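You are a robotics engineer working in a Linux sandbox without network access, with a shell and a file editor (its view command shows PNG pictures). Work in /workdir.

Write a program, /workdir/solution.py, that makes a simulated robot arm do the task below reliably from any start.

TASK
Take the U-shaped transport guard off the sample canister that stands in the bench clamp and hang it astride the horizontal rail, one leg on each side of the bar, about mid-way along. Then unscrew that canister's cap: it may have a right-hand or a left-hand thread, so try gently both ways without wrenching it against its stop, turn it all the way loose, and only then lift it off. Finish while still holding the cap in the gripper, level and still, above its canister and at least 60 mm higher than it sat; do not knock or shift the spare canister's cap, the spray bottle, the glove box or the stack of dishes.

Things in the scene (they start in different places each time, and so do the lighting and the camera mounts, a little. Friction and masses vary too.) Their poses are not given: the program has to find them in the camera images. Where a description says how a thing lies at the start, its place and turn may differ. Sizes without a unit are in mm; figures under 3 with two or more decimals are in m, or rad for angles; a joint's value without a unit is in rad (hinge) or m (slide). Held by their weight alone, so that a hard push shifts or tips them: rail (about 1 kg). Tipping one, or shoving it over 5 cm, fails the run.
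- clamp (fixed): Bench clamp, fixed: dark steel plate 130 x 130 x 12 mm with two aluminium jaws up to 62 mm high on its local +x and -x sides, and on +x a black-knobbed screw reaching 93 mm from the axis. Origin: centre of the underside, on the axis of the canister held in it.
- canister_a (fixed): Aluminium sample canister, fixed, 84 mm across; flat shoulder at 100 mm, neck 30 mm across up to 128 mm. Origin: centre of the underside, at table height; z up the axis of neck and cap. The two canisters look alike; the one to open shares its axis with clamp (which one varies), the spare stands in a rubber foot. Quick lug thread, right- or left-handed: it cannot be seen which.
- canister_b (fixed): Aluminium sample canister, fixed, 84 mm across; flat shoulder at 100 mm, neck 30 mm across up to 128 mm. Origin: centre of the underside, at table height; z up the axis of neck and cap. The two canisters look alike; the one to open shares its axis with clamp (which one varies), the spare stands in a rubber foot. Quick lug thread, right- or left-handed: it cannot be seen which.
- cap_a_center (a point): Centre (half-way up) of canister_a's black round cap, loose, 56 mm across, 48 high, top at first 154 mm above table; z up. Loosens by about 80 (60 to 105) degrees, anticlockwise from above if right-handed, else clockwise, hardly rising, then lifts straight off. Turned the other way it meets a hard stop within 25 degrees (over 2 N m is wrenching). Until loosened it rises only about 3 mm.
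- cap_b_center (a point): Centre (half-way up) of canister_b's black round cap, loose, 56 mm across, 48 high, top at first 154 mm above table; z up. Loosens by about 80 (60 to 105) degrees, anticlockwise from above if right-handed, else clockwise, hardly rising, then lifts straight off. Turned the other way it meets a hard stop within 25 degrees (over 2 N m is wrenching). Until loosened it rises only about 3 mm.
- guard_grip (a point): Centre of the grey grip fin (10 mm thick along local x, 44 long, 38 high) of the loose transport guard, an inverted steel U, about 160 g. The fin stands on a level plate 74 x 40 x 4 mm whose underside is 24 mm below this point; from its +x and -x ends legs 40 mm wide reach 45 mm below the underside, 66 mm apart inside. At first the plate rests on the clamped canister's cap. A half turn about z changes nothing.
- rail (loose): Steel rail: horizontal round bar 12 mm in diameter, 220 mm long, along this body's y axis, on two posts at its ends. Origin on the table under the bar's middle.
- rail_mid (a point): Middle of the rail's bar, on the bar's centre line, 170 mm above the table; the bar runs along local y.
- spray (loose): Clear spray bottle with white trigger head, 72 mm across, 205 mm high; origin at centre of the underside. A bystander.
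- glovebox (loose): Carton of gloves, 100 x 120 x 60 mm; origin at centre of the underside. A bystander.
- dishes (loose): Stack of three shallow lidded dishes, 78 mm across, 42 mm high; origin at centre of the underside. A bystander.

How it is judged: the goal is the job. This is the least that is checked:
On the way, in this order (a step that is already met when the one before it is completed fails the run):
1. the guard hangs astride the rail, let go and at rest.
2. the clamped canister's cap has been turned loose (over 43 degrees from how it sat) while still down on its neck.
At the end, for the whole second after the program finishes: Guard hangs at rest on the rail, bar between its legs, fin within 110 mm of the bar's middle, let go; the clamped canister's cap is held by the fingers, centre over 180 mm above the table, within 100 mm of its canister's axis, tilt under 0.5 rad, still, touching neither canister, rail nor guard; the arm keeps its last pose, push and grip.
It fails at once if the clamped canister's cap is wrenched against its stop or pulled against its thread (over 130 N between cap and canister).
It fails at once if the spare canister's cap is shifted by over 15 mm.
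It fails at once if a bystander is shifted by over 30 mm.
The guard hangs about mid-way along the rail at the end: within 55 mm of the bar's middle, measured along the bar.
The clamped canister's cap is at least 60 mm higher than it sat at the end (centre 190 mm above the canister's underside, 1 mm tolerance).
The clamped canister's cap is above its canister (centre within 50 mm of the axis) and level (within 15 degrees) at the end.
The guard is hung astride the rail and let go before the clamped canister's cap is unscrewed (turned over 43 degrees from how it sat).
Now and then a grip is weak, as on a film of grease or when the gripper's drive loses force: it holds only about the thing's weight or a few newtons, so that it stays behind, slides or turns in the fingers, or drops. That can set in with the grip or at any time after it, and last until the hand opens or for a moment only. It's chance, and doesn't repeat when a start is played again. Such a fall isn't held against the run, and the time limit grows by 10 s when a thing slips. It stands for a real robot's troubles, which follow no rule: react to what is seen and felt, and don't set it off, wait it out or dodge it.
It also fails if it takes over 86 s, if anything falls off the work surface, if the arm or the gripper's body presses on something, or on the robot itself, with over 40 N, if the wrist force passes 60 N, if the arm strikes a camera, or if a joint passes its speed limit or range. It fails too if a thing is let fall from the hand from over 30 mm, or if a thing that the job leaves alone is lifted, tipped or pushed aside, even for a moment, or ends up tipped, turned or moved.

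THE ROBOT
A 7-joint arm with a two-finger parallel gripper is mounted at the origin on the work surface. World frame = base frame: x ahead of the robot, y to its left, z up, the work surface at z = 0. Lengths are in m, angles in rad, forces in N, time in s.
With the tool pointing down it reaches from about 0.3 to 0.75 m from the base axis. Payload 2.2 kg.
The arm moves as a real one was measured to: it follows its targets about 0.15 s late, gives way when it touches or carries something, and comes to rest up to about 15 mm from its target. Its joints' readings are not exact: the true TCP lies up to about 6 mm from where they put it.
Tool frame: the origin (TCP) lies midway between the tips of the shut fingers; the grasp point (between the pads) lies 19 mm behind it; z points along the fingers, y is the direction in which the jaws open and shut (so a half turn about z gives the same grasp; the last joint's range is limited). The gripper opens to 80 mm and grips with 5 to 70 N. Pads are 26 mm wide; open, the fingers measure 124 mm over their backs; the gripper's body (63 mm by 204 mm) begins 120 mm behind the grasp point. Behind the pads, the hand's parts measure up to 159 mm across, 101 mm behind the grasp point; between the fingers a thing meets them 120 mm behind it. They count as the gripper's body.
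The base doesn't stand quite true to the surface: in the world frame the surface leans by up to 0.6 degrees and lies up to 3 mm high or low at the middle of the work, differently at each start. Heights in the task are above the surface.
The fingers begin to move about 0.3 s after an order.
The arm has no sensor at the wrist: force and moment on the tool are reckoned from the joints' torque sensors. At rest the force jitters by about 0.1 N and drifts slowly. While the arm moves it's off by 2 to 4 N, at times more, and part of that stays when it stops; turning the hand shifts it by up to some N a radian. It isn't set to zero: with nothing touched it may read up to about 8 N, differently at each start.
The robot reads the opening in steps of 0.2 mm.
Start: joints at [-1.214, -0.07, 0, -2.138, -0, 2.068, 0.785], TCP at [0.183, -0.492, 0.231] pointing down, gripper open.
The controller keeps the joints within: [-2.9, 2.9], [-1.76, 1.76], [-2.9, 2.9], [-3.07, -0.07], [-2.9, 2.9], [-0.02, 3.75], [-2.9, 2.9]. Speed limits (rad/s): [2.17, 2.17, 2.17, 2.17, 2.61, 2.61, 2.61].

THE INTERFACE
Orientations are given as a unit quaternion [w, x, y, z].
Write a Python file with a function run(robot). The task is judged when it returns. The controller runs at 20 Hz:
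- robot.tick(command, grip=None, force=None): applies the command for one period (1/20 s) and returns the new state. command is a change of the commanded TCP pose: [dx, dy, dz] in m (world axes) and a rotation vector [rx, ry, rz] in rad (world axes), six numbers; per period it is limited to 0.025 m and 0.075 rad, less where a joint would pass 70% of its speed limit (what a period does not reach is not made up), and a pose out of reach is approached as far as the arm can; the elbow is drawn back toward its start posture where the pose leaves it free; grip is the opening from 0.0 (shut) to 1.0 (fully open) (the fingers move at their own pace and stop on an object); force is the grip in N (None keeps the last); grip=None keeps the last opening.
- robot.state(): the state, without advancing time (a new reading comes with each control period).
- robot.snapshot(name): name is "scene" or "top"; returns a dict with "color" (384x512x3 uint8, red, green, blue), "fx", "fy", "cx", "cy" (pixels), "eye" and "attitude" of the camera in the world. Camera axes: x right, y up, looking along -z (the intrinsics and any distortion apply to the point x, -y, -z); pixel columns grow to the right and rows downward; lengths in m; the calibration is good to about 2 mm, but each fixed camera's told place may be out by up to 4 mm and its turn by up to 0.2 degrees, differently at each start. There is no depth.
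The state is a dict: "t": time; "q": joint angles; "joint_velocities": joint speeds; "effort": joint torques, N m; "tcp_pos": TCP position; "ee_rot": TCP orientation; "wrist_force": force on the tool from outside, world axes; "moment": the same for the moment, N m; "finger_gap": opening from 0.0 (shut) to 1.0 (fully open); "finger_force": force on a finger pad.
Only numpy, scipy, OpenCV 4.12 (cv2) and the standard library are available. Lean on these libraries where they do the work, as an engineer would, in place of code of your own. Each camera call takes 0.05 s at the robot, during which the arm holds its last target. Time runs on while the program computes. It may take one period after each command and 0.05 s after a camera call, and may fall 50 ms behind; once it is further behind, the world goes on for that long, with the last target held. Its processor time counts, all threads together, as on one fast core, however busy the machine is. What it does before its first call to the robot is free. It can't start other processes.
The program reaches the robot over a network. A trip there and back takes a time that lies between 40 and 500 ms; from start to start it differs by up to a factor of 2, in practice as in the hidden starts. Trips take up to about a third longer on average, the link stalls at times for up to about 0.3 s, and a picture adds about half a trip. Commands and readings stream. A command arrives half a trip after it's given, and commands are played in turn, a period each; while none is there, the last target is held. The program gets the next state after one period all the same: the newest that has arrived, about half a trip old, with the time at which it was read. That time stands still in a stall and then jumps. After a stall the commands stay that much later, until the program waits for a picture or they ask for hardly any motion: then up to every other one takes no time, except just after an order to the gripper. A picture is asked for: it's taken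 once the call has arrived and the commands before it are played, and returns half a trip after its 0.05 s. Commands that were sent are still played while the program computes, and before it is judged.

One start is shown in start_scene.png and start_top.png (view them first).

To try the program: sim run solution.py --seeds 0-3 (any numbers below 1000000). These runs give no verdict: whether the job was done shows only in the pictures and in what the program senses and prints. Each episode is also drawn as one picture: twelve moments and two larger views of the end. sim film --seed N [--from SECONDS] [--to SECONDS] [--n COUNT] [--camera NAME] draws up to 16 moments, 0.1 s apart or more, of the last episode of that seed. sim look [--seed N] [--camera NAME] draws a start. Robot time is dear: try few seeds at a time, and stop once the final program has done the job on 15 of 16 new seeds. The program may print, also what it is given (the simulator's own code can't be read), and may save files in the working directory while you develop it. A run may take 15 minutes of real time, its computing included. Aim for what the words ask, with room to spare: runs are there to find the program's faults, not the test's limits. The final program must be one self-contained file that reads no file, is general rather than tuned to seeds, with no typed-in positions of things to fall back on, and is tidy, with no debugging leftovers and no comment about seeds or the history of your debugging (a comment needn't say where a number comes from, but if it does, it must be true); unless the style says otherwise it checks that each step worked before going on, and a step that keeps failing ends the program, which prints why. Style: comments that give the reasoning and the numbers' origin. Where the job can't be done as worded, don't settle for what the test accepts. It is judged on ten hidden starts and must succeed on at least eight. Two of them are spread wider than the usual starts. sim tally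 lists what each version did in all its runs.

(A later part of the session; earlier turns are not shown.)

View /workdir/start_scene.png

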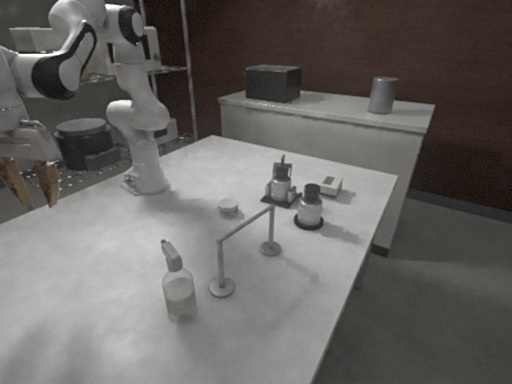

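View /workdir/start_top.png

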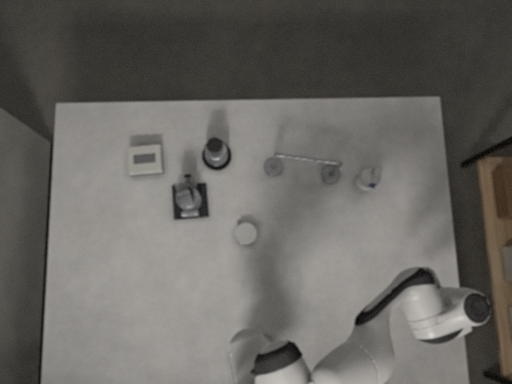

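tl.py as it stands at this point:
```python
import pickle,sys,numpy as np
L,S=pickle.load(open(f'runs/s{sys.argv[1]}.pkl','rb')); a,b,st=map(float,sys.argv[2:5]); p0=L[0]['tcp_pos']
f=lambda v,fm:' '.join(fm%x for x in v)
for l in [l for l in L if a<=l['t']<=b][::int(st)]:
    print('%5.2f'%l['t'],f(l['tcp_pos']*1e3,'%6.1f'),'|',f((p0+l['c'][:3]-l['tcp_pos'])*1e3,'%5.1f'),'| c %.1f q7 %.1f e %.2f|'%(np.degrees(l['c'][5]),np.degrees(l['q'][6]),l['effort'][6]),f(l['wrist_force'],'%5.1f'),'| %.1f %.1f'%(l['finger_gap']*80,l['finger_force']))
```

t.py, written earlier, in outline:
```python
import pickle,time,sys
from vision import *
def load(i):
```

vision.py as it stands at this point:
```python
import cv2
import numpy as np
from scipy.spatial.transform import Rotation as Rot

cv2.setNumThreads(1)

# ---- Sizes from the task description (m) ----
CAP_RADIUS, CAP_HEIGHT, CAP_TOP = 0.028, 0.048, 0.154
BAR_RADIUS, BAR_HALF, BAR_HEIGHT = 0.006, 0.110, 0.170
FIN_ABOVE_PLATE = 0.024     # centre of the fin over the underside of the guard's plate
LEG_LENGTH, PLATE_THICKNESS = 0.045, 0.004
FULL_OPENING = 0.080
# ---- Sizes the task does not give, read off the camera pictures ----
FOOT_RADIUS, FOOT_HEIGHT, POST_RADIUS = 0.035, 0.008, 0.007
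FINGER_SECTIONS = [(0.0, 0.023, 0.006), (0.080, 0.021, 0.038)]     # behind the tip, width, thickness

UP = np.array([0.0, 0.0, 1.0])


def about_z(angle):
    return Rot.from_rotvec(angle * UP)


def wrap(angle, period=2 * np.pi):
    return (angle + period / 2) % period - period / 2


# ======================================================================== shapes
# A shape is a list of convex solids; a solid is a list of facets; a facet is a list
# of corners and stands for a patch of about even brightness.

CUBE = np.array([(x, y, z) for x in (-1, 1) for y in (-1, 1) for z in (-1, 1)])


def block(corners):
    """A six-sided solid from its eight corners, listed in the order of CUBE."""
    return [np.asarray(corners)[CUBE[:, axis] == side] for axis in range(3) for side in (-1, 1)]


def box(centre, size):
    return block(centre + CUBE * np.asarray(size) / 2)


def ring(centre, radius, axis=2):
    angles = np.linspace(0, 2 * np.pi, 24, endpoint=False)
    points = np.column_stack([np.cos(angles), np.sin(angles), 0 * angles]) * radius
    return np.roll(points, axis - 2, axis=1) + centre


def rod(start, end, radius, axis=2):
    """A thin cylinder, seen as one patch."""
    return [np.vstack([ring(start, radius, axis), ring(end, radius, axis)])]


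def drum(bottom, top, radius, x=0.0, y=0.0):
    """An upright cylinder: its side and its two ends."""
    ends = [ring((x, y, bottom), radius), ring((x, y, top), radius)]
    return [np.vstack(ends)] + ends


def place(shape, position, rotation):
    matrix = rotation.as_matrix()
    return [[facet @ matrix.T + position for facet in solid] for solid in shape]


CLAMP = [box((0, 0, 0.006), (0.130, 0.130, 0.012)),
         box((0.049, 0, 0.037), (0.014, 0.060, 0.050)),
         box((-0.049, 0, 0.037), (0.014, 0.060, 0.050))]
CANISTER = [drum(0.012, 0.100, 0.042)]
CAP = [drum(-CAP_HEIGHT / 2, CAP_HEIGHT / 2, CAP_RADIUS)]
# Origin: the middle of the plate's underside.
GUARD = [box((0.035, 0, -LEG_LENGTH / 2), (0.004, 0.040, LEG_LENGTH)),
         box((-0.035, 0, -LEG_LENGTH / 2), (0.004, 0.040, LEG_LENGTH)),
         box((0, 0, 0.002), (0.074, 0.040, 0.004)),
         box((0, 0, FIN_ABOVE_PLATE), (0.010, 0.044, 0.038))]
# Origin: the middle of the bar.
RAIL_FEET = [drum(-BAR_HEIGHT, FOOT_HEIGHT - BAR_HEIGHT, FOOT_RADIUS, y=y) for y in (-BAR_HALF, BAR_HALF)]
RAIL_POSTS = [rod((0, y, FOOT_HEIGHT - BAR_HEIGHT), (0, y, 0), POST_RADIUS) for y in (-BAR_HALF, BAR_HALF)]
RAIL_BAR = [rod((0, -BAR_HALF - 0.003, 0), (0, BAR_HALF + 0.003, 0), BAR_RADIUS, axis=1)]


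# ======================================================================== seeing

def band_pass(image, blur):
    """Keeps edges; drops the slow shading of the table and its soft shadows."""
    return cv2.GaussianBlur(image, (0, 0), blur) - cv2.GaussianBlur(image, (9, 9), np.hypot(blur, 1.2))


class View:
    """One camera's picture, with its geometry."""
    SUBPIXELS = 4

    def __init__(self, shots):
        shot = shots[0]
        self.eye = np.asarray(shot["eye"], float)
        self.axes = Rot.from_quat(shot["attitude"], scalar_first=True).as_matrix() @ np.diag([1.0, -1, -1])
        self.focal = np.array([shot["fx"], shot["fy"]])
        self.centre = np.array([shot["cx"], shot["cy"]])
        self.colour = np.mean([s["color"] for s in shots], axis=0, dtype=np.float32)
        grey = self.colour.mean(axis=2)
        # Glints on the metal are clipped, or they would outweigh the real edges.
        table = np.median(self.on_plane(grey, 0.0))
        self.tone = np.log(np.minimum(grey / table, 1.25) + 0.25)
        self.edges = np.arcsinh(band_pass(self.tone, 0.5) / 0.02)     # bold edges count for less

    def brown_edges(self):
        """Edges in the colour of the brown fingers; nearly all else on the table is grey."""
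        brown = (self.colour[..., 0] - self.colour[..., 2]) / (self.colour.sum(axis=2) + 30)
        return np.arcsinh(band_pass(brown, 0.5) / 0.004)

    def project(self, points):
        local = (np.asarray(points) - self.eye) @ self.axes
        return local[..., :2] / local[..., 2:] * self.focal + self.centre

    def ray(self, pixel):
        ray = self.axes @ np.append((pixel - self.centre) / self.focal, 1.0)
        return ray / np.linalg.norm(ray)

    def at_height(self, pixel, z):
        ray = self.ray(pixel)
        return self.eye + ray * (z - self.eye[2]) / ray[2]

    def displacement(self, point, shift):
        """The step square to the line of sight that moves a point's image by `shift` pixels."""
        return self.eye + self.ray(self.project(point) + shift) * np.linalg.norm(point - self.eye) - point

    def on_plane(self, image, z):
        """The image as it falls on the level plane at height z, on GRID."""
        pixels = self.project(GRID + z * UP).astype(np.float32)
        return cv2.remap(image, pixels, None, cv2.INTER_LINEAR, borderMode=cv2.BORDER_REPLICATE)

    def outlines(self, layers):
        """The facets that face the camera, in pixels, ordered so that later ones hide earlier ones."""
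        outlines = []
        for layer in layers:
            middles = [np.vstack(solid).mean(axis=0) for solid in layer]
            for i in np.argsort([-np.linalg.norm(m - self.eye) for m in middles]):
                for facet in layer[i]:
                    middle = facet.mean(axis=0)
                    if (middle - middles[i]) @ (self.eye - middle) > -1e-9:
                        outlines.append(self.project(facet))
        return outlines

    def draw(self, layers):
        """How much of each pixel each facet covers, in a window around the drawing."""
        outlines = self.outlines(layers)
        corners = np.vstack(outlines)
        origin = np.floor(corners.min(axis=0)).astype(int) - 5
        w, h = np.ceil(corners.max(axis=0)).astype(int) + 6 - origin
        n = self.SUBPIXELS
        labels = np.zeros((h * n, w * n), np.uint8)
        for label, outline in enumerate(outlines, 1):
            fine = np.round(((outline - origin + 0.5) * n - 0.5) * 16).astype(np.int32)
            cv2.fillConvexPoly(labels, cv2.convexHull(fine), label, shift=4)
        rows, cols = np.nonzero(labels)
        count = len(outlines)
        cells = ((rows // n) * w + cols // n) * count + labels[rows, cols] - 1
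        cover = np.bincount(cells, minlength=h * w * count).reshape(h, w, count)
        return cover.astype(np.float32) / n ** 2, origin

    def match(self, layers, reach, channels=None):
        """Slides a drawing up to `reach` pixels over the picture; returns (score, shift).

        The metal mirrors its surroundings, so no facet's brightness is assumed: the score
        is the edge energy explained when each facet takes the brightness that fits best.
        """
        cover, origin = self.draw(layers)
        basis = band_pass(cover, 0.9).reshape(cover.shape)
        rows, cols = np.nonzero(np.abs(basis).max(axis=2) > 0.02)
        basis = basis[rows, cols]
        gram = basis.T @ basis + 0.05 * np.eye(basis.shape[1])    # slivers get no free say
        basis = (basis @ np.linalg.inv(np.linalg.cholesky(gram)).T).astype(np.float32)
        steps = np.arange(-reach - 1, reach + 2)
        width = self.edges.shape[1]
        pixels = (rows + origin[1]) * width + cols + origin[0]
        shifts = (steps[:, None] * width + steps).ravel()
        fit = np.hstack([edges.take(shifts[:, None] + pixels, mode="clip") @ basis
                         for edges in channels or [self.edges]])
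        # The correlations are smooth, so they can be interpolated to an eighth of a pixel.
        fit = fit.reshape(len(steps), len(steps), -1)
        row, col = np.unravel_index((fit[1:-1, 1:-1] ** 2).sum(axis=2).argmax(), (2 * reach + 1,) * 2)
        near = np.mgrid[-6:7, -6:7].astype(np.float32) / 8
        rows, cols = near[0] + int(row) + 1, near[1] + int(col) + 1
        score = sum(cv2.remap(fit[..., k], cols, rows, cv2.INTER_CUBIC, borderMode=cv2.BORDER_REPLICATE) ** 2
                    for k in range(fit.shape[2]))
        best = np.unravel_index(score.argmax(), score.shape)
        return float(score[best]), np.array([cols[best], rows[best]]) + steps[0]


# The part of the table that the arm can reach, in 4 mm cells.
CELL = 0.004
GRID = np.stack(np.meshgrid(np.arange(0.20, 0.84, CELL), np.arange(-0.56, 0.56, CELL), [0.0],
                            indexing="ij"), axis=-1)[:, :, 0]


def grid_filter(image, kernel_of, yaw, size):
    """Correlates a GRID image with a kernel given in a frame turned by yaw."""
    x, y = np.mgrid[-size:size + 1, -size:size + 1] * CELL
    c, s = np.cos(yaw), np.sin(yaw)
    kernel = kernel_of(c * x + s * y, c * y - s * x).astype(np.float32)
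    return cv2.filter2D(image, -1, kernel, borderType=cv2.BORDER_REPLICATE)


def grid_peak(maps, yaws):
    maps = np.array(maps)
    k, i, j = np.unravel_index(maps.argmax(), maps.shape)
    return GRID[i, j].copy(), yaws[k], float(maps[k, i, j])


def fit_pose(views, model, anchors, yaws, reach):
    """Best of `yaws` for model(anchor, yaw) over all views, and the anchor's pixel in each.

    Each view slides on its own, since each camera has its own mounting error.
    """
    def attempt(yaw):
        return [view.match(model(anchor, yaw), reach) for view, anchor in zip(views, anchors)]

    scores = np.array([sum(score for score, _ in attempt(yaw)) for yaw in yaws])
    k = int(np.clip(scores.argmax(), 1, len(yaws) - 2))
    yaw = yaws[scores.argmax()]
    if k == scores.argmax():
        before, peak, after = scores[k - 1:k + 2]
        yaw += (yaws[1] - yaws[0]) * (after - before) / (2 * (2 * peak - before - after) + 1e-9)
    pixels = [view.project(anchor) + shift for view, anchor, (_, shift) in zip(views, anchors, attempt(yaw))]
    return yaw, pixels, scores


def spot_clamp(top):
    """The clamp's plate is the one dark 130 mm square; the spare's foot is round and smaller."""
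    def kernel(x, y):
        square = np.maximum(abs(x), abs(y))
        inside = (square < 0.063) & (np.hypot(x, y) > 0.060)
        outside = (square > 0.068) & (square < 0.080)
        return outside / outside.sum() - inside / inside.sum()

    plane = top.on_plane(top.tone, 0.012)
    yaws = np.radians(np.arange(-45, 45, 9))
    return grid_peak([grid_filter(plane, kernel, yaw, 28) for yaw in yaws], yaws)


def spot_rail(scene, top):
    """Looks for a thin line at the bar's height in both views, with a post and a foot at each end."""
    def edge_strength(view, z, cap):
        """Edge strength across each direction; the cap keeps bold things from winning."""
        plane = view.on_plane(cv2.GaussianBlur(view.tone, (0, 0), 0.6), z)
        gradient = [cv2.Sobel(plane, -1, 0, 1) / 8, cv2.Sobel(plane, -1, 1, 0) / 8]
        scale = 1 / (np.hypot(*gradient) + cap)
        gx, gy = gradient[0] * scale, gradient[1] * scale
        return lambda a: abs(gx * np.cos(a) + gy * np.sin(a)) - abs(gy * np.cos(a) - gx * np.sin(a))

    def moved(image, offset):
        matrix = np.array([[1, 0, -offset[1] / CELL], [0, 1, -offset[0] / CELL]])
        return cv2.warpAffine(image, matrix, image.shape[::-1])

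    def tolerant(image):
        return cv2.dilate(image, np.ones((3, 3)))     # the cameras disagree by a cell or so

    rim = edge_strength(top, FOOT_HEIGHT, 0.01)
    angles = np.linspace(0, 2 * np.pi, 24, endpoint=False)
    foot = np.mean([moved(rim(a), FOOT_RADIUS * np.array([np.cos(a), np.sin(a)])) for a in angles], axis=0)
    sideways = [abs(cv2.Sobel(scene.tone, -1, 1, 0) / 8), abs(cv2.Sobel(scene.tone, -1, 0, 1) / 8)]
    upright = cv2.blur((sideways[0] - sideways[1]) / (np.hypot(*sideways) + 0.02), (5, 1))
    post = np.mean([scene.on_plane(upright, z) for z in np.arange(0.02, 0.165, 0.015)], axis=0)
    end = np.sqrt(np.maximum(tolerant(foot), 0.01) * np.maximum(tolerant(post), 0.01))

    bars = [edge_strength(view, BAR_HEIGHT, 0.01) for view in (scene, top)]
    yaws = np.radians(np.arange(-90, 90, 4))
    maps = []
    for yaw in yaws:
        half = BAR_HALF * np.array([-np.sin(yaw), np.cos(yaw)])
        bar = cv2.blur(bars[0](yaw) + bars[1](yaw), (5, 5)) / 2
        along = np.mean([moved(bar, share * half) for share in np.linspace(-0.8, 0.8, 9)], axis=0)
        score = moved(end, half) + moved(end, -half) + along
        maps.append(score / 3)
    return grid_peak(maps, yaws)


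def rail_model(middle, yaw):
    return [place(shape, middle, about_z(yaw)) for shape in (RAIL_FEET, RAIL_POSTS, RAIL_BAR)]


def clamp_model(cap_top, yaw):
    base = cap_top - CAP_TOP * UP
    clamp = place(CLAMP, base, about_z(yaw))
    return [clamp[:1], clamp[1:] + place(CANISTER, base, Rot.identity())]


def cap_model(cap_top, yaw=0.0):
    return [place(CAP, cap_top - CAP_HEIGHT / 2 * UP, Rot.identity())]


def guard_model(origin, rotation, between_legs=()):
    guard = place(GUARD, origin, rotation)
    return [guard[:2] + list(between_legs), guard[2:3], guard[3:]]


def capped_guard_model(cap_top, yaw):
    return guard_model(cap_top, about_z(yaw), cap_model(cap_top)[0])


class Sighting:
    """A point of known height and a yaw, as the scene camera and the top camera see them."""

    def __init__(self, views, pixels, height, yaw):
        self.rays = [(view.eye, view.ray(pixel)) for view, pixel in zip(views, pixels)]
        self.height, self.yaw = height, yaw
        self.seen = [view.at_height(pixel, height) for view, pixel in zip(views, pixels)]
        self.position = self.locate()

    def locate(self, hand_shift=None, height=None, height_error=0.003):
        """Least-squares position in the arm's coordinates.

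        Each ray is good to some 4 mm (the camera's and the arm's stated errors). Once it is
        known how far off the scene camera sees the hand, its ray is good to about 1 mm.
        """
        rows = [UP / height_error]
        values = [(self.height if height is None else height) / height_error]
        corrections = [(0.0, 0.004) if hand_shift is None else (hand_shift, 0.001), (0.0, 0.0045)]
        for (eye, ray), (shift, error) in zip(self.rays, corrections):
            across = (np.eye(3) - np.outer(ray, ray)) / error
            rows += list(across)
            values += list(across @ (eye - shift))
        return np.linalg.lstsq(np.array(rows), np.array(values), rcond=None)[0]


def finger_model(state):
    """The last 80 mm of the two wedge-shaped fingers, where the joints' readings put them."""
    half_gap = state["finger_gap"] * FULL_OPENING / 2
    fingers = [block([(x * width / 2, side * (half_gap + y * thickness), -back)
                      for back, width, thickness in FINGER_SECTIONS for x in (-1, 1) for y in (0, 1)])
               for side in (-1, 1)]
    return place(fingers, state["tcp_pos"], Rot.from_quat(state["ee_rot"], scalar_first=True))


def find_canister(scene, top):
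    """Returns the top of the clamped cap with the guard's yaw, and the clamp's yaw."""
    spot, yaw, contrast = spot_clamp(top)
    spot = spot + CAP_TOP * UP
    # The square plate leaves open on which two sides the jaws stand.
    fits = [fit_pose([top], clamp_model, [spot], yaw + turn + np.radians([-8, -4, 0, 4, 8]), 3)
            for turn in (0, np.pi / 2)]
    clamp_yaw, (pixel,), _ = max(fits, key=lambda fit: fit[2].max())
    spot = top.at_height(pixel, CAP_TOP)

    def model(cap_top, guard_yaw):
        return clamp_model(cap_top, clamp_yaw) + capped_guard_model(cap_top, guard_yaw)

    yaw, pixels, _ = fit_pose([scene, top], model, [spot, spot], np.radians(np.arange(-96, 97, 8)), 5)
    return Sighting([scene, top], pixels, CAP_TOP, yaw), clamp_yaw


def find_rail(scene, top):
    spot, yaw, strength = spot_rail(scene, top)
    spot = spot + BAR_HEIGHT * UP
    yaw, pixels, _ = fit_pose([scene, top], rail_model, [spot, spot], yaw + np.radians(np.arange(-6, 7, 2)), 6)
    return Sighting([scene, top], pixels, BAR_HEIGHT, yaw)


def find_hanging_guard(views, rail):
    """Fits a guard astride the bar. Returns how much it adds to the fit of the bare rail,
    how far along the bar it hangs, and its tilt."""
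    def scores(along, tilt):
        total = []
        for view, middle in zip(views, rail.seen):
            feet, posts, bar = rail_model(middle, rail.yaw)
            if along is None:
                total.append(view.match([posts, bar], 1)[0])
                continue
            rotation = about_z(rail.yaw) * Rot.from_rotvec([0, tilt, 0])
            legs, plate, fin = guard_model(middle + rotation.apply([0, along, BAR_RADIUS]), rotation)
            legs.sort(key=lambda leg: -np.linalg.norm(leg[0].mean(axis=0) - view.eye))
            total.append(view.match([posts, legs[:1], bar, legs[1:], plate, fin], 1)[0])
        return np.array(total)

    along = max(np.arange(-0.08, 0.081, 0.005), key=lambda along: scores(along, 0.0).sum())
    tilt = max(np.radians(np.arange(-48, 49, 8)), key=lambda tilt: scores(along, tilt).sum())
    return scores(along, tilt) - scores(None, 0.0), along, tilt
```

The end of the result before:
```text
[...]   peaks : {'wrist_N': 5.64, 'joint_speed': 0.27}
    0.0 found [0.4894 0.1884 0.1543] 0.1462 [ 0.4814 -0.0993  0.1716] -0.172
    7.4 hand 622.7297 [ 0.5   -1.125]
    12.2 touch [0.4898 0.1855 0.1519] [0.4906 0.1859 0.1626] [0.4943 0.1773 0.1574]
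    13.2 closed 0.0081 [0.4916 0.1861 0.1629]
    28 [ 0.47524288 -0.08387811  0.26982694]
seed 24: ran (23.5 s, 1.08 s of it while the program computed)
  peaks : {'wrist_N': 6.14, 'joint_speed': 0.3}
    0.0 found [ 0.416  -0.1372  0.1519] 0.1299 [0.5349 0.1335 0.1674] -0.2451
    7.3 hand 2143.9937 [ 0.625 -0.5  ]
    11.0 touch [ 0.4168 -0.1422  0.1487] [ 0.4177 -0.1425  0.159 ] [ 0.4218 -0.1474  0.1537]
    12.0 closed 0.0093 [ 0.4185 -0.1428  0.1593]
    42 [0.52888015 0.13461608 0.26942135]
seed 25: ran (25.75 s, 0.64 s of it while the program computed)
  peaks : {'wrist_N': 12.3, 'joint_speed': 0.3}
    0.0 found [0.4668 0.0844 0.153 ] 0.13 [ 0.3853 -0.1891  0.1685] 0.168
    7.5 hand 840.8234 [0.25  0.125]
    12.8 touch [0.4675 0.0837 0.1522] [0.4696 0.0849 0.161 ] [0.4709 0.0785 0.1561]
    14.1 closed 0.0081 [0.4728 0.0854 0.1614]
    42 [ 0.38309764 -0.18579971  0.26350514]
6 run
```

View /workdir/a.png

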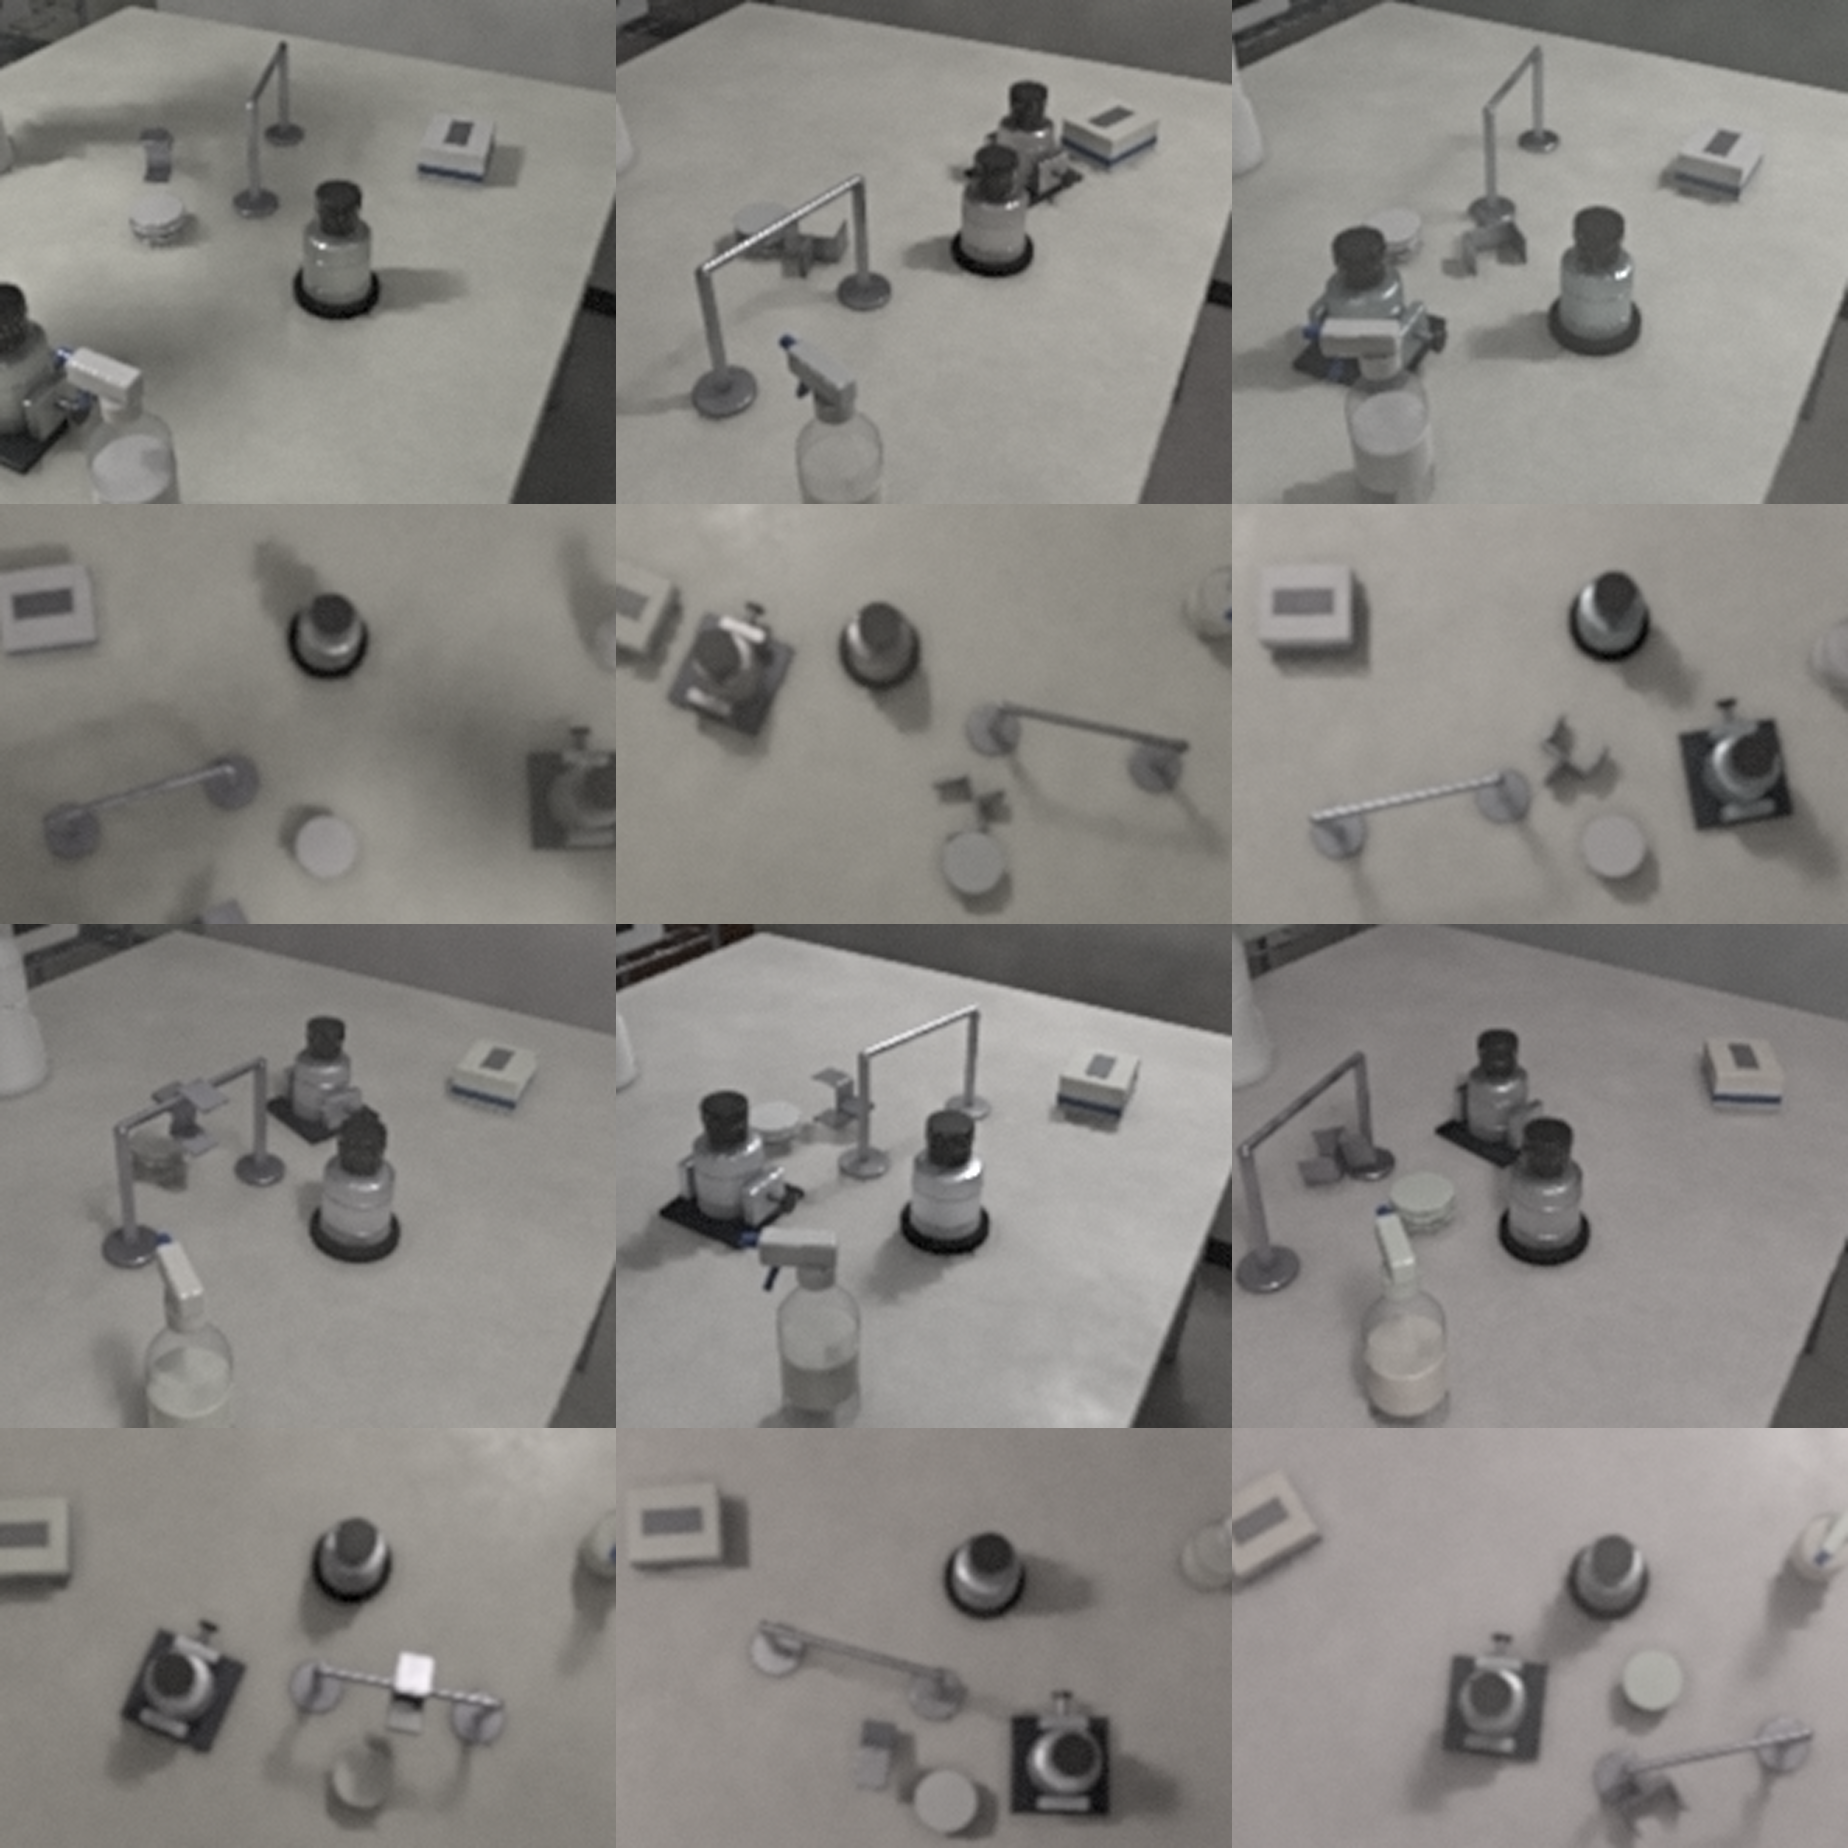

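```bash
cd /workdir; cat > t9.py <<'E'
import pickle,sys,numpy as np
for sd in sys.argv[1:]:
    L,S=pickle.load(open(f'runs/s{sd}.pkl','rb')); o=[];last=None
    for a,l in zip(L,L[1:]):
        k=(round(l['finger_gap']*80,1),round(l['finger_force'],1))
        if l['finger_force']>0 and (last is None or abs(k[0]-last[0])>.25 or abs(k[1]-last[1])>.5): o.append('%.2f:%.1f/%.1f'%(l['t'],*k)); last=k
    print(sd,' '.join(o[:45]))
E
python3 t9.py 1 2 3 4 5 6 7 8 9 10 20 21 22 23 24 25; python3 tl.py 7 11.4 15.5 3; sim tally
```

```text
1 10.77:44.0/0.2 10.82:44.0/1.9 11.02:44.0/2.6 11.12:44.0/3.4 11.18:44.0/2.8 11.62:42.0/2.7 11.68:37.9/2.6 11.72:33.2/2.5 11.78:28.4/2.5 11.82:23.5/2.5 11.86:20.3/2.8 11.92:14.4/1.2 11.97:9.5/9.0 12.03:8.1/40.3 24.77:10.3/1.1 24.82:14.2/0.9 24.87:18.9/1.0 24.91:22.9/0.7 24.96:27.8/0.5 25.02:33.5/0.6 25.07:38.5/0.7 25.12:42.0/0.5 25.17:43.4/0.5 25.21:43.8/0.5 36.15:54.5/4.9 36.19:53.3/20.0
2 11.06:44.0/4.3 11.11:44.0/3.4 11.16:44.0/2.4 11.30:44.0/3.2 11.40:44.0/3.9 11.56:44.0/3.2 12.00:42.4/3.0 12.06:37.9/2.2 12.10:34.1/2.1 12.16:28.4/2.1 12.21:23.5/2.6 12.25:19.5/2.8 12.30:14.4/2.8 12.35:9.5/11.2 12.40:8.1/40.9 24.05:9.5/12.5 24.09:12.2/1.1 24.15:17.2/1.2 24.20:22.1/0.7 24.24:26.2/1.2 24.30:32.0/1.3 24.35:36.9/1.1 24.40:41.4/1.1 24.45:43.0/1.1 24.50:43.6/1.1 24.60:44.0/1.1 24.99:44.0/0.1 35.31:60.4/3.5 35.35:56.2/2.8 35.41:53.3/20.0
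3 11.66:44.0/0.0 11.71:44.0/6.1 11.76:44.0/4.2 12.00:44.0/3.4 12.45:42.0/3.2 12.49:38.5/2.4 12.56:32.4/2.4 12.61:27.6/2.5 12.66:22.7/2.4 12.70:18.4/2.4 12.75:13.6/2.5 12.80:8.7/27.1 12.85:8.1/40.9 24.61:9.7/6.4 24.66:13.4/1.0 24.72:18.7/1.1 24.77:23.5/0.9 24.81:27.6/0.9 24.86:32.4/1.0 24.91:37.5/0.8 24.97:42.0/0.8 25.02:43.2/0.9 25.05:43.6/0.8 25.12:44.0/0.9 25.62:44.0/0.0 35.35:72.4/1.3 35.40:67.7/4.8 35.45:62.8/3.4 35.51:57.0/4.5 35.56:53.3/20.0
4 11.82:44.0/2.0 12.07:44.0/3.0 12.18:44.0/3.8 12.23:44.0/3.1 12.68:42.4/2.6 12.73:37.9/2.1 12.78:33.2/2.0 12.83:28.4/1.9 12.88:23.5/1.8 12.93:18.4/1.7 12.97:15.2/1.7 13.03:9.5/9.2 13.07:8.1/40.4 24.52:9.9/4.2 24.58:14.2/0.9 24.62:18.0/0.7 24.68:23.7/0.7 24.73:28.6/0.6 24.78:33.7/0.5 24.82:37.7/0.6 24.88:42.0/0.6 24.93:43.4/0.5 24.98:43.8/0.5 35.63:74.6/0.0 35.67:70.8/0.7 35.73:65.3/3.9 35.78:60.4/3.1 35.83:56.2/4.5 35.88:53.3/20.0
5 10.10:44.0/1.7 10.16:44.0/2.2 10.36:44.0/2.8 10.45:44.0/3.6 10.56:44.0/4.5 11.16:43.0/4.2 11.20:39.9/3.9 11.25:35.7/3.7 11.29:31.6/3.6 11.36:25.1/3.3 11.41:20.3/3.2 11.46:15.2/3.7 11.50:11.2/4.1 11.54:8.3/40.8 28.65:9.1/18.7 28.69:11.6/1.6 28.73:15.0/1.6 28.79:20.5/1.3 28.84:25.3/1.3 28.90:31.2/1.3 28.94:35.3/1.3 29.00:40.7/1.3 29.05:42.8/1.3 29.09:43.6/1.3 29.19:44.0/1.3 29.59:44.0/0.1 40.27:62.6/0.1 40.33:57.0/5.8 40.38:53.3/20.0
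6 11.69:44.0/0.4 11.75:44.0/2.1 11.94:44.0/3.1 12.05:44.0/3.8 12.10:44.0/3.0 12.55:41.4/2.4 12.59:37.9/2.3 12.65:32.4/2.1 12.70:27.6/2.0 12.75:22.7/1.8 12.78:19.3/1.7 12.84:13.6/1.5 12.90:8.1/40.9 27.58:8.7/27.0 27.64:12.2/1.1 27.68:15.8/0.6 27.74:21.3/1.1 27.78:25.3/1.1 27.83:30.2/1.1 27.88:35.3/1.0 27.93:39.3/1.0 27.98:42.4/1.1 28.03:43.6/1.1 28.13:44.0/1.1 28.64:44.0/0.0 39.73:60.2/0.8 39.77:56.2/6.2 39.83:53.3/20.0
7 10.52:44.0/1.6 10.62:44.0/2.2 10.77:44.0/3.0 10.86:44.0/3.8 10.96:44.0/2.9 11.36:43.6/3.0 11.65:17.6/1.2 11.71:12.0/2.2 11.74:8.7/29.4 11.81:9.7/6.7 11.87:9.7/5.4 12.66:9.7/4.7 12.96:8.3/31.2 13.01:7.5/40.0 25.41:8.1/24.7 38.23:62.8/0.5 38.27:58.6/5.1 38.33:53.1/20.6 38.39:53.1/20.0
8 12.54:44.0/1.6 12.59:44.0/2.2 12.78:44.0/2.9 12.84:44.0/3.5 12.94:44.0/4.5 13.04:44.0/2.9 13.43:43.6/3.2 13.48:40.7/2.4 13.53:36.3/2.0 13.58:31.6/2.0 13.64:25.9/2.0 13.69:21.1/1.9 13.73:16.8/1.9 13.78:12.0/1.8 13.83:8.1/40.9 27.14:8.9/20.2 27.18:11.6/1.6 27.23:15.8/0.6 27.28:20.5/0.7 27.34:26.2/0.7 27.38:30.2/0.7 27.44:36.1/0.7 27.49:40.7/0.7 27.54:42.8/0.7 27.58:43.6/0.7 27.69:44.0/0.7 28.13:44.0/0.1 38.94:57.8/0.5 39.00:53.3/20.0
9 9.50:44.0/0.5 9.55:44.0/1.7 9.70:44.0/2.2 9.80:44.0/3.2 9.95:44.0/2.6 10.35:43.0/2.7 10.40:39.3/2.5 10.45:34.9/2.5 10.50:30.0/2.5 10.55:25.1/2.3 10.60:20.3/2.0 10.65:15.2/2.2 10.70:10.3/1.8 10.75:8.1/40.5 24.14:8.1/41.1 24.49:8.1/40.5 27.99:8.1/41.1 28.54:9.3/12.5 28.59:12.8/1.3 28.64:17.2/1.2 28.69:22.1/1.4 28.74:27.0/1.3 28.79:31.8/1.3 28.84:36.9/1.3 28.89:41.2/1.3 28.94:43.0/1.3 28.99:43.6/1.3 29.09:44.0/1.3 29.59:44.0/0.0 40.74:70.1/3.4 40.79:65.3/5.2 40.84:60.4/5.6 40.89:55.5/6.0 40.94:53.3/20.0 41.14:53.3/14.8 41.19:54.5/4.9 41.24:54.7/4.2 41.84:52.9/20.0
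10 12.66:44.0/3.2 12.71:44.0/2.5 12.89:44.0/3.2 12.96:44.0/3.9 13.11:44.0/5.5 13.21:44.0/3.5 13.71:43.6/3.7 13.76:40.7/3.1 13.81:36.5/2.6 13.86:31.6/2.6 13.91:26.8/2.6 13.95:22.7/2.6 14.00:17.6/2.5 14.06:12.0/2.1 14.10:8.1/42.2 14.91:8.1/41.6 26.27:8.9/20.8 26.43:22.1/1.2 26.48:27.0/0.8 26.52:31.8/0.9 26.57:36.9/0.9 26.62:41.2/0.9 26.68:43.0/1.0 26.72:43.6/0.9 26.82:44.0/0.9 27.43:44.0/0.1 37.38:56.2/0.1 37.42:53.1/20.0
20 10.62:44.0/0.7 10.67:44.0/2.6 11.42:42.8/2.1 11.47:39.3/1.1 11.52:34.9/0.8 11.57:30.0/0.9 11.62:25.1/0.5 11.67:20.1/0.5 11.72:15.2/0.5 11.77:10.1/0.5 11.82:8.1/40.4 16.37:9.3/11.4
21 12.06:44.0/2.1 12.36:44.0/3.0 12.45:44.0/3.7 12.51:44.0/3.1 12.95:42.4/2.9 13.00:38.5/2.2 13.06:33.2/1.7 13.10:29.2/1.7 13.16:23.5/1.7 13.20:19.3/1.9 13.25:14.4/2.0 13.31:8.7/29.5 13.36:8.1/40.7 17.10:10.3/0.0
22 11.05:44.0/0.5 11.11:44.0/1.9 11.30:44.0/2.8 11.41:44.0/2.1 11.81:41.8/2.1 11.85:38.5/2.1 11.90:34.1/2.1 11.95:29.2/2.0 12.00:24.3/1.8 12.04:20.3/1.7 12.11:13.6/1.5 12.16:8.7/28.9 12.19:8.1/40.4 15.20:8.9/19.5
23 11.79:44.0/0.8 11.83:44.0/2.2 12.03:44.0/2.9 12.12:44.0/1.9 12.58:42.8/1.7 12.63:39.3/0.8 12.69:34.1/0.7 12.73:30.0/0.7 12.78:25.9/0.7 12.78:25.1/0.7 13.03:8.1/40.3 16.93:8.7/26.1
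24 10.63:44.0/0.0 10.68:44.0/1.6 10.82:44.0/2.2 10.89:44.0/3.0 10.98:44.0/2.2 11.38:43.6/2.0 11.43:40.5/1.0 11.47:37.1/0.5 11.53:32.4/0.5 11.59:25.9/0.3 11.63:21.9/0.4 11.68:16.8/0.4 11.74:11.2/0.4 11.78:8.9/22.9 11.83:9.3/12.3 11.88:9.3/11.4 12.69:7.7/40.0 16.23:8.3/25.9 16.27:10.1/0.0
25 12.29:44.0/0.0 12.35:44.0/3.0 12.40:44.0/2.4 12.60:44.0/3.3 12.70:44.0/4.2 12.80:44.0/5.2 12.90:44.0/6.2 13.00:44.0/4.7 13.40:43.0/4.7 13.45:39.3/4.7 13.50:34.9/4.7 13.55:30.0/4.6 13.60:25.1/4.2 13.65:20.3/4.3 13.70:15.2/3.1 13.75:10.3/3.9 13.80:8.1/41.2 18.15:9.1/20.0
11.65  513.5 -273.8  159.7 |   1.0  -3.0  -3.8 | c 127.8 q7 -40.0 e -0.20|  -2.3  -2.0   2.8 | 17.6 1.2
11.81  513.5 -273.8  159.7 |   1.0  -2.9  -3.8 | c 127.8 q7 -40.0 e -0.19|  -2.5  -1.9   3.0 | 9.7 6.7
11.93  513.5 -273.8  159.7 |   1.0  -2.9  -3.7 | c 127.8 q7 -40.0 e -0.20|  -2.5  -2.0   3.0 | 9.7 5.2
12.11  513.5 -273.8  159.7 |   0.8  -2.7  -2.9 | c 127.8 q7 -40.0 e -0.18|  -2.5  -2.0   3.1 | 9.7 5.1
12.26  513.5 -273.8  159.7 |   0.6  -2.4   1.4 | c 127.8 q7 -40.0 e -0.20|  -2.4  -2.0   3.1 | 9.7 5.1
12.41  513.5 -273.8  159.7 |   0.3  -2.1   9.1 | c 127.8 q7 -40.0 e -0.19|  -2.5  -2.0   3.2 | 9.7 5.1
12.57  513.5 -273.8  159.7 |   0.0  -1.7  19.6 | c 127.7 q7 -40.0 e -0.19|  -2.4  -2.0   3.1 | 9.7 5.1
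12.72  513.7 -274.0  160.6 |  -0.5  -1.3  31.4 | c 127.7 q7 -40.0 e -0.23|  -2.1  -1.3  -0.5 | 9.7 4.8
12.87  515.9 -275.2  165.9 |  -3.1   0.4  40.4 | c 127.7 q7 -40.0 e -0.23|  -2.2  -0.8  -2.1 | 9.7 5.1
13.01  517.7 -276.2  176.2 |  -6.2   2.3  44.7 | c 127.6 q7 -40.0 e -0.14|  -3.8  -1.2  -3.0 | 7.5 40.0
13.17  517.6 -276.3  190.4 |  -7.6   3.4  44.7 | c 127.6 q7 -40.0 e -0.19|  -3.2  -1.4  -1.5 | 7.5 40.0
13.31  517.5 -276.5  204.9 |  -9.0   4.7  42.9 | c 127.6 q7 -40.0 e -0.22|  -2.3  -3.0  -1.1 | 7.5 40.0
13.46  516.2 -276.0  220.1 |  -9.0   5.3  38.3 | c 127.6 q7 -40.0 e -0.22|  -2.5  -2.3  -1.3 | 7.5 40.0
13.61  514.6 -275.3  234.1 |  -8.3   5.6  32.0 | c 127.6 q7 -40.0 e -0.21|  -2.7  -2.4  -1.9 | 7.5 40.0
13.76  512.8 -274.6  246.3 |  -6.9   5.5  24.1 | c 127.6 q7 -40.0 e -0.17|  -3.2  -2.7  -2.4 | 7.5 40.0
13.91  511.3 -273.8  255.9 |  -5.4   5.3  15.3 | c 127.6 q7 -40.0 e -0.21|  -3.1  -2.2  -2.0 | 7.5 40.0
14.06  510.3 -273.4  262.4 |  -4.5   8.6   8.8 | c 127.8 q7 -40.0 e -0.27|  -1.9  -2.0  -3.1 | 7.5 40.0
14.20  509.7 -273.0  265.5 |  -4.2  16.3   5.7 | c 128.4 q7 -40.0 e -0.21|  -3.0  -3.2  -3.1 | 7.5 40.0
14.37  509.4 -272.0  265.8 |  -4.3  27.7   5.5 | c 129.3 q7 -40.0 e -0.16|  -3.4  -4.0  -3.2 | 7.5 40.0
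14.52  510.5 -267.8  265.6 |  -6.0  39.9   5.6 | c 130.4 q7 -40.0 e -0.06|  -3.6  -4.1  -2.5 | 7.5 40.0
14.66  512.3 -260.0  266.4 |  -8.5  52.4   4.9 | c 131.8 q7 -40.0 e 0.11|  -4.2  -4.4  -3.7 | 7.5 40.0
14.80  513.4 -247.8  267.0 | -10.3  64.1   4.2 | c 133.5 q7 -40.0 e 0.30|  -3.7  -5.2  -1.9 | 7.5 40.0
14.96  512.8 -228.1  267.1 | -10.7  71.6   4.1 | c 135.4 q7 -40.0 e 0.38|  -1.7  -5.4  -3.2 | 7.5 40.0
15.11  511.5 -205.3  267.5 | -10.4  78.8   3.7 | c 137.5 q7 -40.0 e 0.65|  -1.9  -4.3  -1.4 | 7.5 40.0
15.22  510.3 -186.7  267.9 | -10.3  92.6   3.3 | c 139.8 q7 -39.9 e 0.86|  -3.4  -4.5  -2.3 | 7.5 40.0
15.41  508.0 -149.8  268.2 |  -9.1  90.0   3.1 | c 142.2 q7 -39.2 e 0.86|  -3.7  -4.1  -2.2 | 7.5 40.0
version 1, grab.py: 2 runs, on seeds 0-1; peak wrist force 0 N, highest fall 0 mm, largest shift of a thing to be left alone 0 mm
version 2, grab.py: 14 runs, on seeds 2-15; peak wrist force 0 N, highest fall 0 mm, largest shift of a thing to be left alone 0 mm
version 3, exp.py: 1 runs, on seeds 0; peak wrist force 10 N, highest fall 0 mm, largest shift of a thing to be left alone 0 mm
version 4, dev.py: 4 runs, on seeds 1-4; peak wrist force 13 N, highest fall 0 mm, largest shift of a thing to be left alone 0 mm
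version 5, dev.py: 6 runs, on seeds 5-10; peak wrist force 34 N, highest fall 0 mm, largest shift of a thing to be left alone 0 mm
version 6, dev.py: 6 runs, on seeds 20-25; peak wrist force 12 N, highest fall 192 mm, largest shift of a thing to be left alone 0 mm
The program as it stands hasn't run.
```

```bash
cd /workdir; python3 - <<'E'
s=open('vision.py').read()
s=s[:s.index("def find_hanging_guard")]
s=s.replace('''def guard_model(origin, rotation, between_legs=()):
    guard = place(GUARD, origin, rotation)
    return [guard[:2] + list(between_legs), guard[2:3], guard[3:]]''','''def upright_guard_model(origin, rotation, between_legs=()):
    guard = place(GUARD, origin, rotation)
    return [guard[:2] + list(between_legs), guard[2:3], guard[3:]]''').replace("return guard_model(cap_top","return upright_guard_model(cap_top")
s=s.replace("import cv2\n","import copy\n\nimport cv2\n")
s=s.replace('''    def brown_edges(self):''','''    def since(self, earlier):
        """The same view with only those edges that have come or gone since an earlier one."""
        change = copy.copy(self)
        change.edges = self.edges - earlier.edges
        return change

    def brown_edges(self):''')
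s+='''def find_hanging_guard(changes, rail):
    """Fits a guard astride the bar. Returns the share of the change around it that it
    explains in each view, how far along the bar it hangs, and its tilt."""
    def fits(along, tilt):
        rotation = about_z(rail.yaw) * Rot.from_rotvec([0, tilt, 0])
        offset = rotation.apply([0, along, BAR_RADIUS])
        drawings = [upright_guard_model(middle + offset, rotation) for middle in rail.seen]
        return np.array([view.match(drawing, 2)[0] / view.match_energy(drawing) for view, drawing in zip(changes, drawings)])

    along = max(np.arange(-0.09, 0.091, 0.01), key=lambda along: fits(along, 0.0).sum())
    tilt = max(np.radians(np.arange(-80, 81, 10)), key=lambda tilt: fits(along, tilt).sum())
    return fits(along, tilt), along, tilt


def find_fallen(changes, shape, rests):
    """Finds a thing that has come to lie on the table, in one of its `rests`."""
    strength = [np.maximum(view.on_plane(abs(view.edges), 0.025) - 0.3, 0) for view in changes]
    spot, _, change = grid_peak([np.prod([cv2.blur(s, (17, 17)) for s in strength], axis=0)], [0])
    found = []
    for rest in rests:
        rotation, height = rest[:2]
        yaw, pixels, scores = fit_pose(changes, lambda origin, yaw: [place(shape, origin, about_z(yaw) * rotation)],
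                                       [spot + height * UP] * 2, np.radians(np.arange(-192, 193, 12)), 9)
        found.append((scores.max(), rest, Sighting(changes, pixels, height, yaw)))
    print(round(change,3),[round(f[0]) for f in found])
    return max(found, key=lambda f: f[0])[1:]
'''
s=s.replace('''    def match(self''','''    def match_energy(self, layers):
        """The edge energy of a drawing whose outline is of unit contrast: a measure of its size."""
        return float((band_pass(self.draw(layers)[0].sum(axis=2), 0.9) ** 2).sum())

    def match(self''')
open('vision.py','w').write(s)
E
cat > t10.py <<'E'
from t import *
np.set_printoptions(suppress=True,precision=3)
RESTS=[(Rot.identity(),.045),(Rot.from_rotvec([np.pi/2,0,0]),.021),(Rot.from_rotvec([0,np.pi/2,0]),.037),(Rot.from_rotvec([0,np.radians(129.4),0]),.031)]
T=[]
for sd in [20,21,22,23,24,25,5,6,7,8,9,10]:
    L,S=pickle.load(open(f'runs/s{sd}.pkl','rb')); B=[View([S[k][1],S[k+1][1]]) for k in(0,2)]; rail=find_rail(*B)
    if sd>=20: N=[View([S[k][1],S[k+1][1]]) for k in(-4,-2)]
    else: N=[View([S[k][1]]) for k in(7,8)]
    C=[n.since(b) for n,b in zip(N,B)]; t0=time.process_time()
    print(sd,find_hanging_guard(C,rail),round(time.process_time()-t0,2))
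    if sd>=20:
        rest,s=find_fallen(C,GUARD,RESTS); print('   ',RESTS.index(rest),s.position,s.seen[0]-s.seen[1],np.degrees(s.yaw),round(time.process_time()-t0,2))
        T.append(np.vstack([overlay(v,[place(GUARD,a,about_z(s.yaw)*rest[0])],v.project(a),50,6) for v,a in zip(N,s.seen)]))
cv2.imwrite('a.png',np.hstack(T))
E
OPENBLAS_NUM_THREADS=1 python3 t10.py
```

View /workdir/a.png

```text
20 (array([3.347, 6.847]), np.float64(-0.09), np.float64(-1.3962634015954636)) 0.14
0.3 [416, 320, 626, 515]
    2 [0.287 0.129 0.037] [0.006 0.001 0.   ] 119.04633166838713 0.51
21 (array([25.64 ,  0.091]), np.float64(0.01999999999999995), np.float64(1.3962634015954636)) 0.13
0.48 [365, 423, 448, 362]
    2 [ 0.492 -0.047  0.037] [-0.003 -0.     0.   ] 107.77721428919678 0.53
22 (array([1.679, 2.683]), np.float64(-0.09), np.float64(1.3962634015954636)) 0.11
0.425 [325, 525, 355, 335]
    1 [0.516 0.005 0.02 ] [0.008 0.    0.   ] -127.16605152437936 0.54
23 (array([ 46.41 , 244.501]), np.float64(-0.010000000000000037), np.float64(-0.3490658503988659)) 0.12
0.323 [723, 701, 777, 724]
    2 [ 0.474 -0.097  0.048] [-0.041  0.059  0.   ] -10.934200607115722 0.54
24 (array([5.149, 0.145]), np.float64(-0.09), np.float64(-0.6981317007977318)) 0.12
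0.453 [287, 355, 661, 277]
    2 [0.422 0.104 0.035] [ 0.008 -0.01   0.   ] -3.249373991952693 0.52
25 (array([ 0.199, 12.72 ]), np.float64(0.07999999999999993), np.float64(0.6981317007977318)) 0.16
0.506 [407, 480, 387, 391]
    1 [ 0.344 -0.108  0.02 ] [ 0.004 -0.002  0.   ] 120.18801385081788 0.59
5 (array([316.727,  38.269]), np.float64(0.009999999999999953), np.float64(0.0)) 0.22
6 (array([188.958,  61.035]), np.float64(-4.163336342344337e-17), np.float64(0.0)) 0.13
7 (array([110.297, 106.984]), np.float64(-4.163336342344337e-17), np.float64(0.0)) 0.11
8 (array([118.035,  76.87 ]), np.float64(-4.163336342344337e-17), np.float64(0.0)) 0.15
9 (array([256.416,  61.816]), np.float64(0.009999999999999953), np.float64(0.0)) 0.2
10 (array([218.728,  78.142]), np.float64(-4.163336342344337e-17), np.float64(-0.17453292519943295)) 0.13
```

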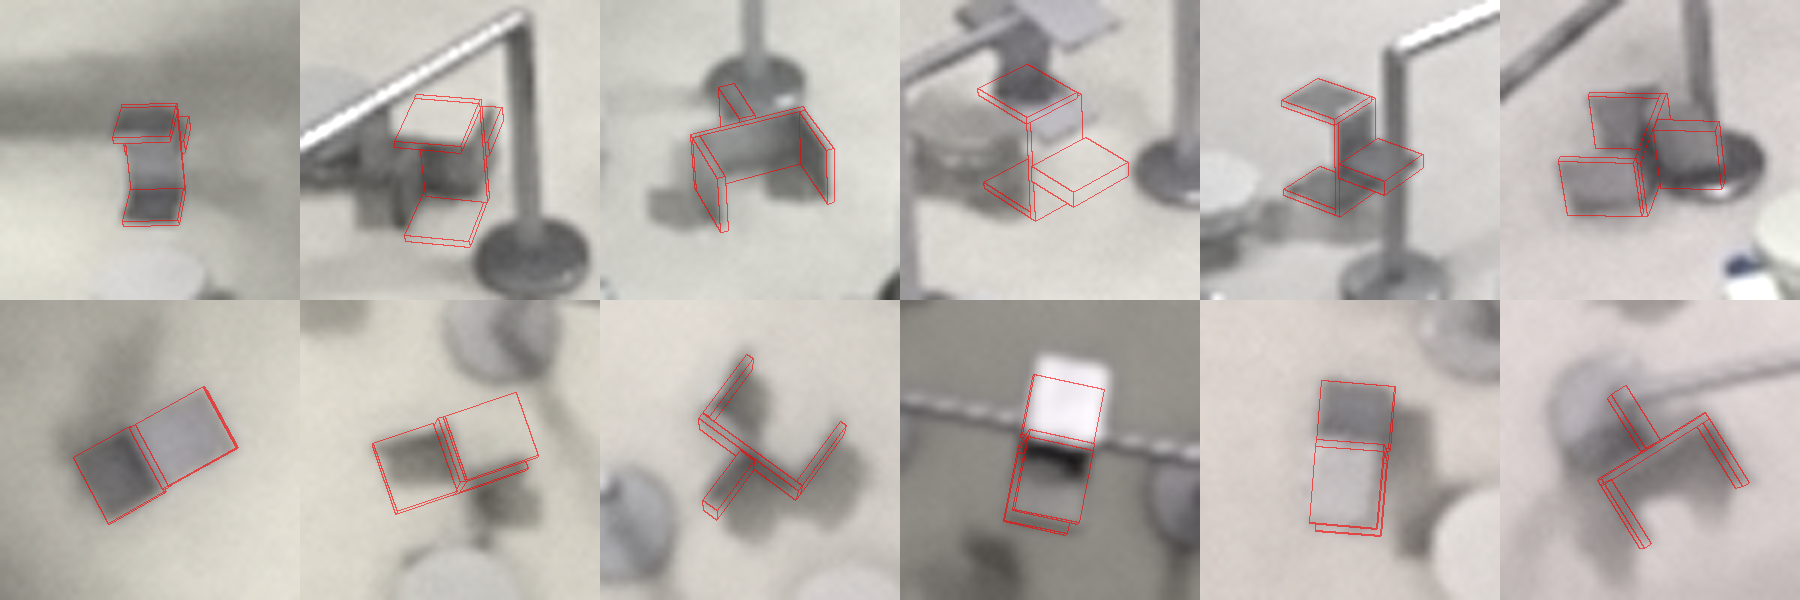

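```bash
cd /workdir; sim film --seed 10 --from 26 --to 32 --n 16 --camera scene; python3 - <<'E'
from t import *
for sd,ks in((1,(6,8,9,10)),(2,(6,8,9,10)),(3,(6,8,9,10)),(4,(6,8,9,10)),(5,(6,7,9)),(7,(6,7,9)),(8,(6,7,9)),(9,(6,7,9)),(10,(6,7,9))):
    L,S=pickle.load(open(f'runs/s{sd}.pkl','rb')); B=[View([S[k][1],S[k+1][1]]) for k in(0,2)]; rail=find_rail(*B)
    V=[View([S[k][1]]) for k in ks]; m=upright_guard_model(rail.seen[0]+.006*UP,about_z(rail.yaw))
    print(sd,[round(b.since(a).match(m,2)[0]/a.match_energy(m),1) for a,b in zip(V,V[1:])],[round(S[k][2]['t'],1) for k in ks])
E
```

```text
picture: /workdir/pics/part_0_10.png
1 [0.4, 0.4, 0.3] [31.1, 36.4, 49.0, 52.7]
2 [14.7, 6.7, 2.8] [29.2, 35.5, 48.3, 52.0]
3 [1.6, 0.6, 3.4] [30.5, 35.7, 45.5, 49.0]
4 [0.5, 0.3, 0.5] [29.8, 36.1, 46.7, 50.3]
5 [0.2, 0.1] [34.9, 34.9, 47.9]
7 [0.7, 0.5] [31.9, 31.9, 51.2]
8 [0.2, 5.4] [33.7, 33.7, 51.5]
9 [0.0, 2.5] [34.7, 34.7, 55.4]
10 [0.1, 0.3] [31.7, 31.7, 51.8]
```

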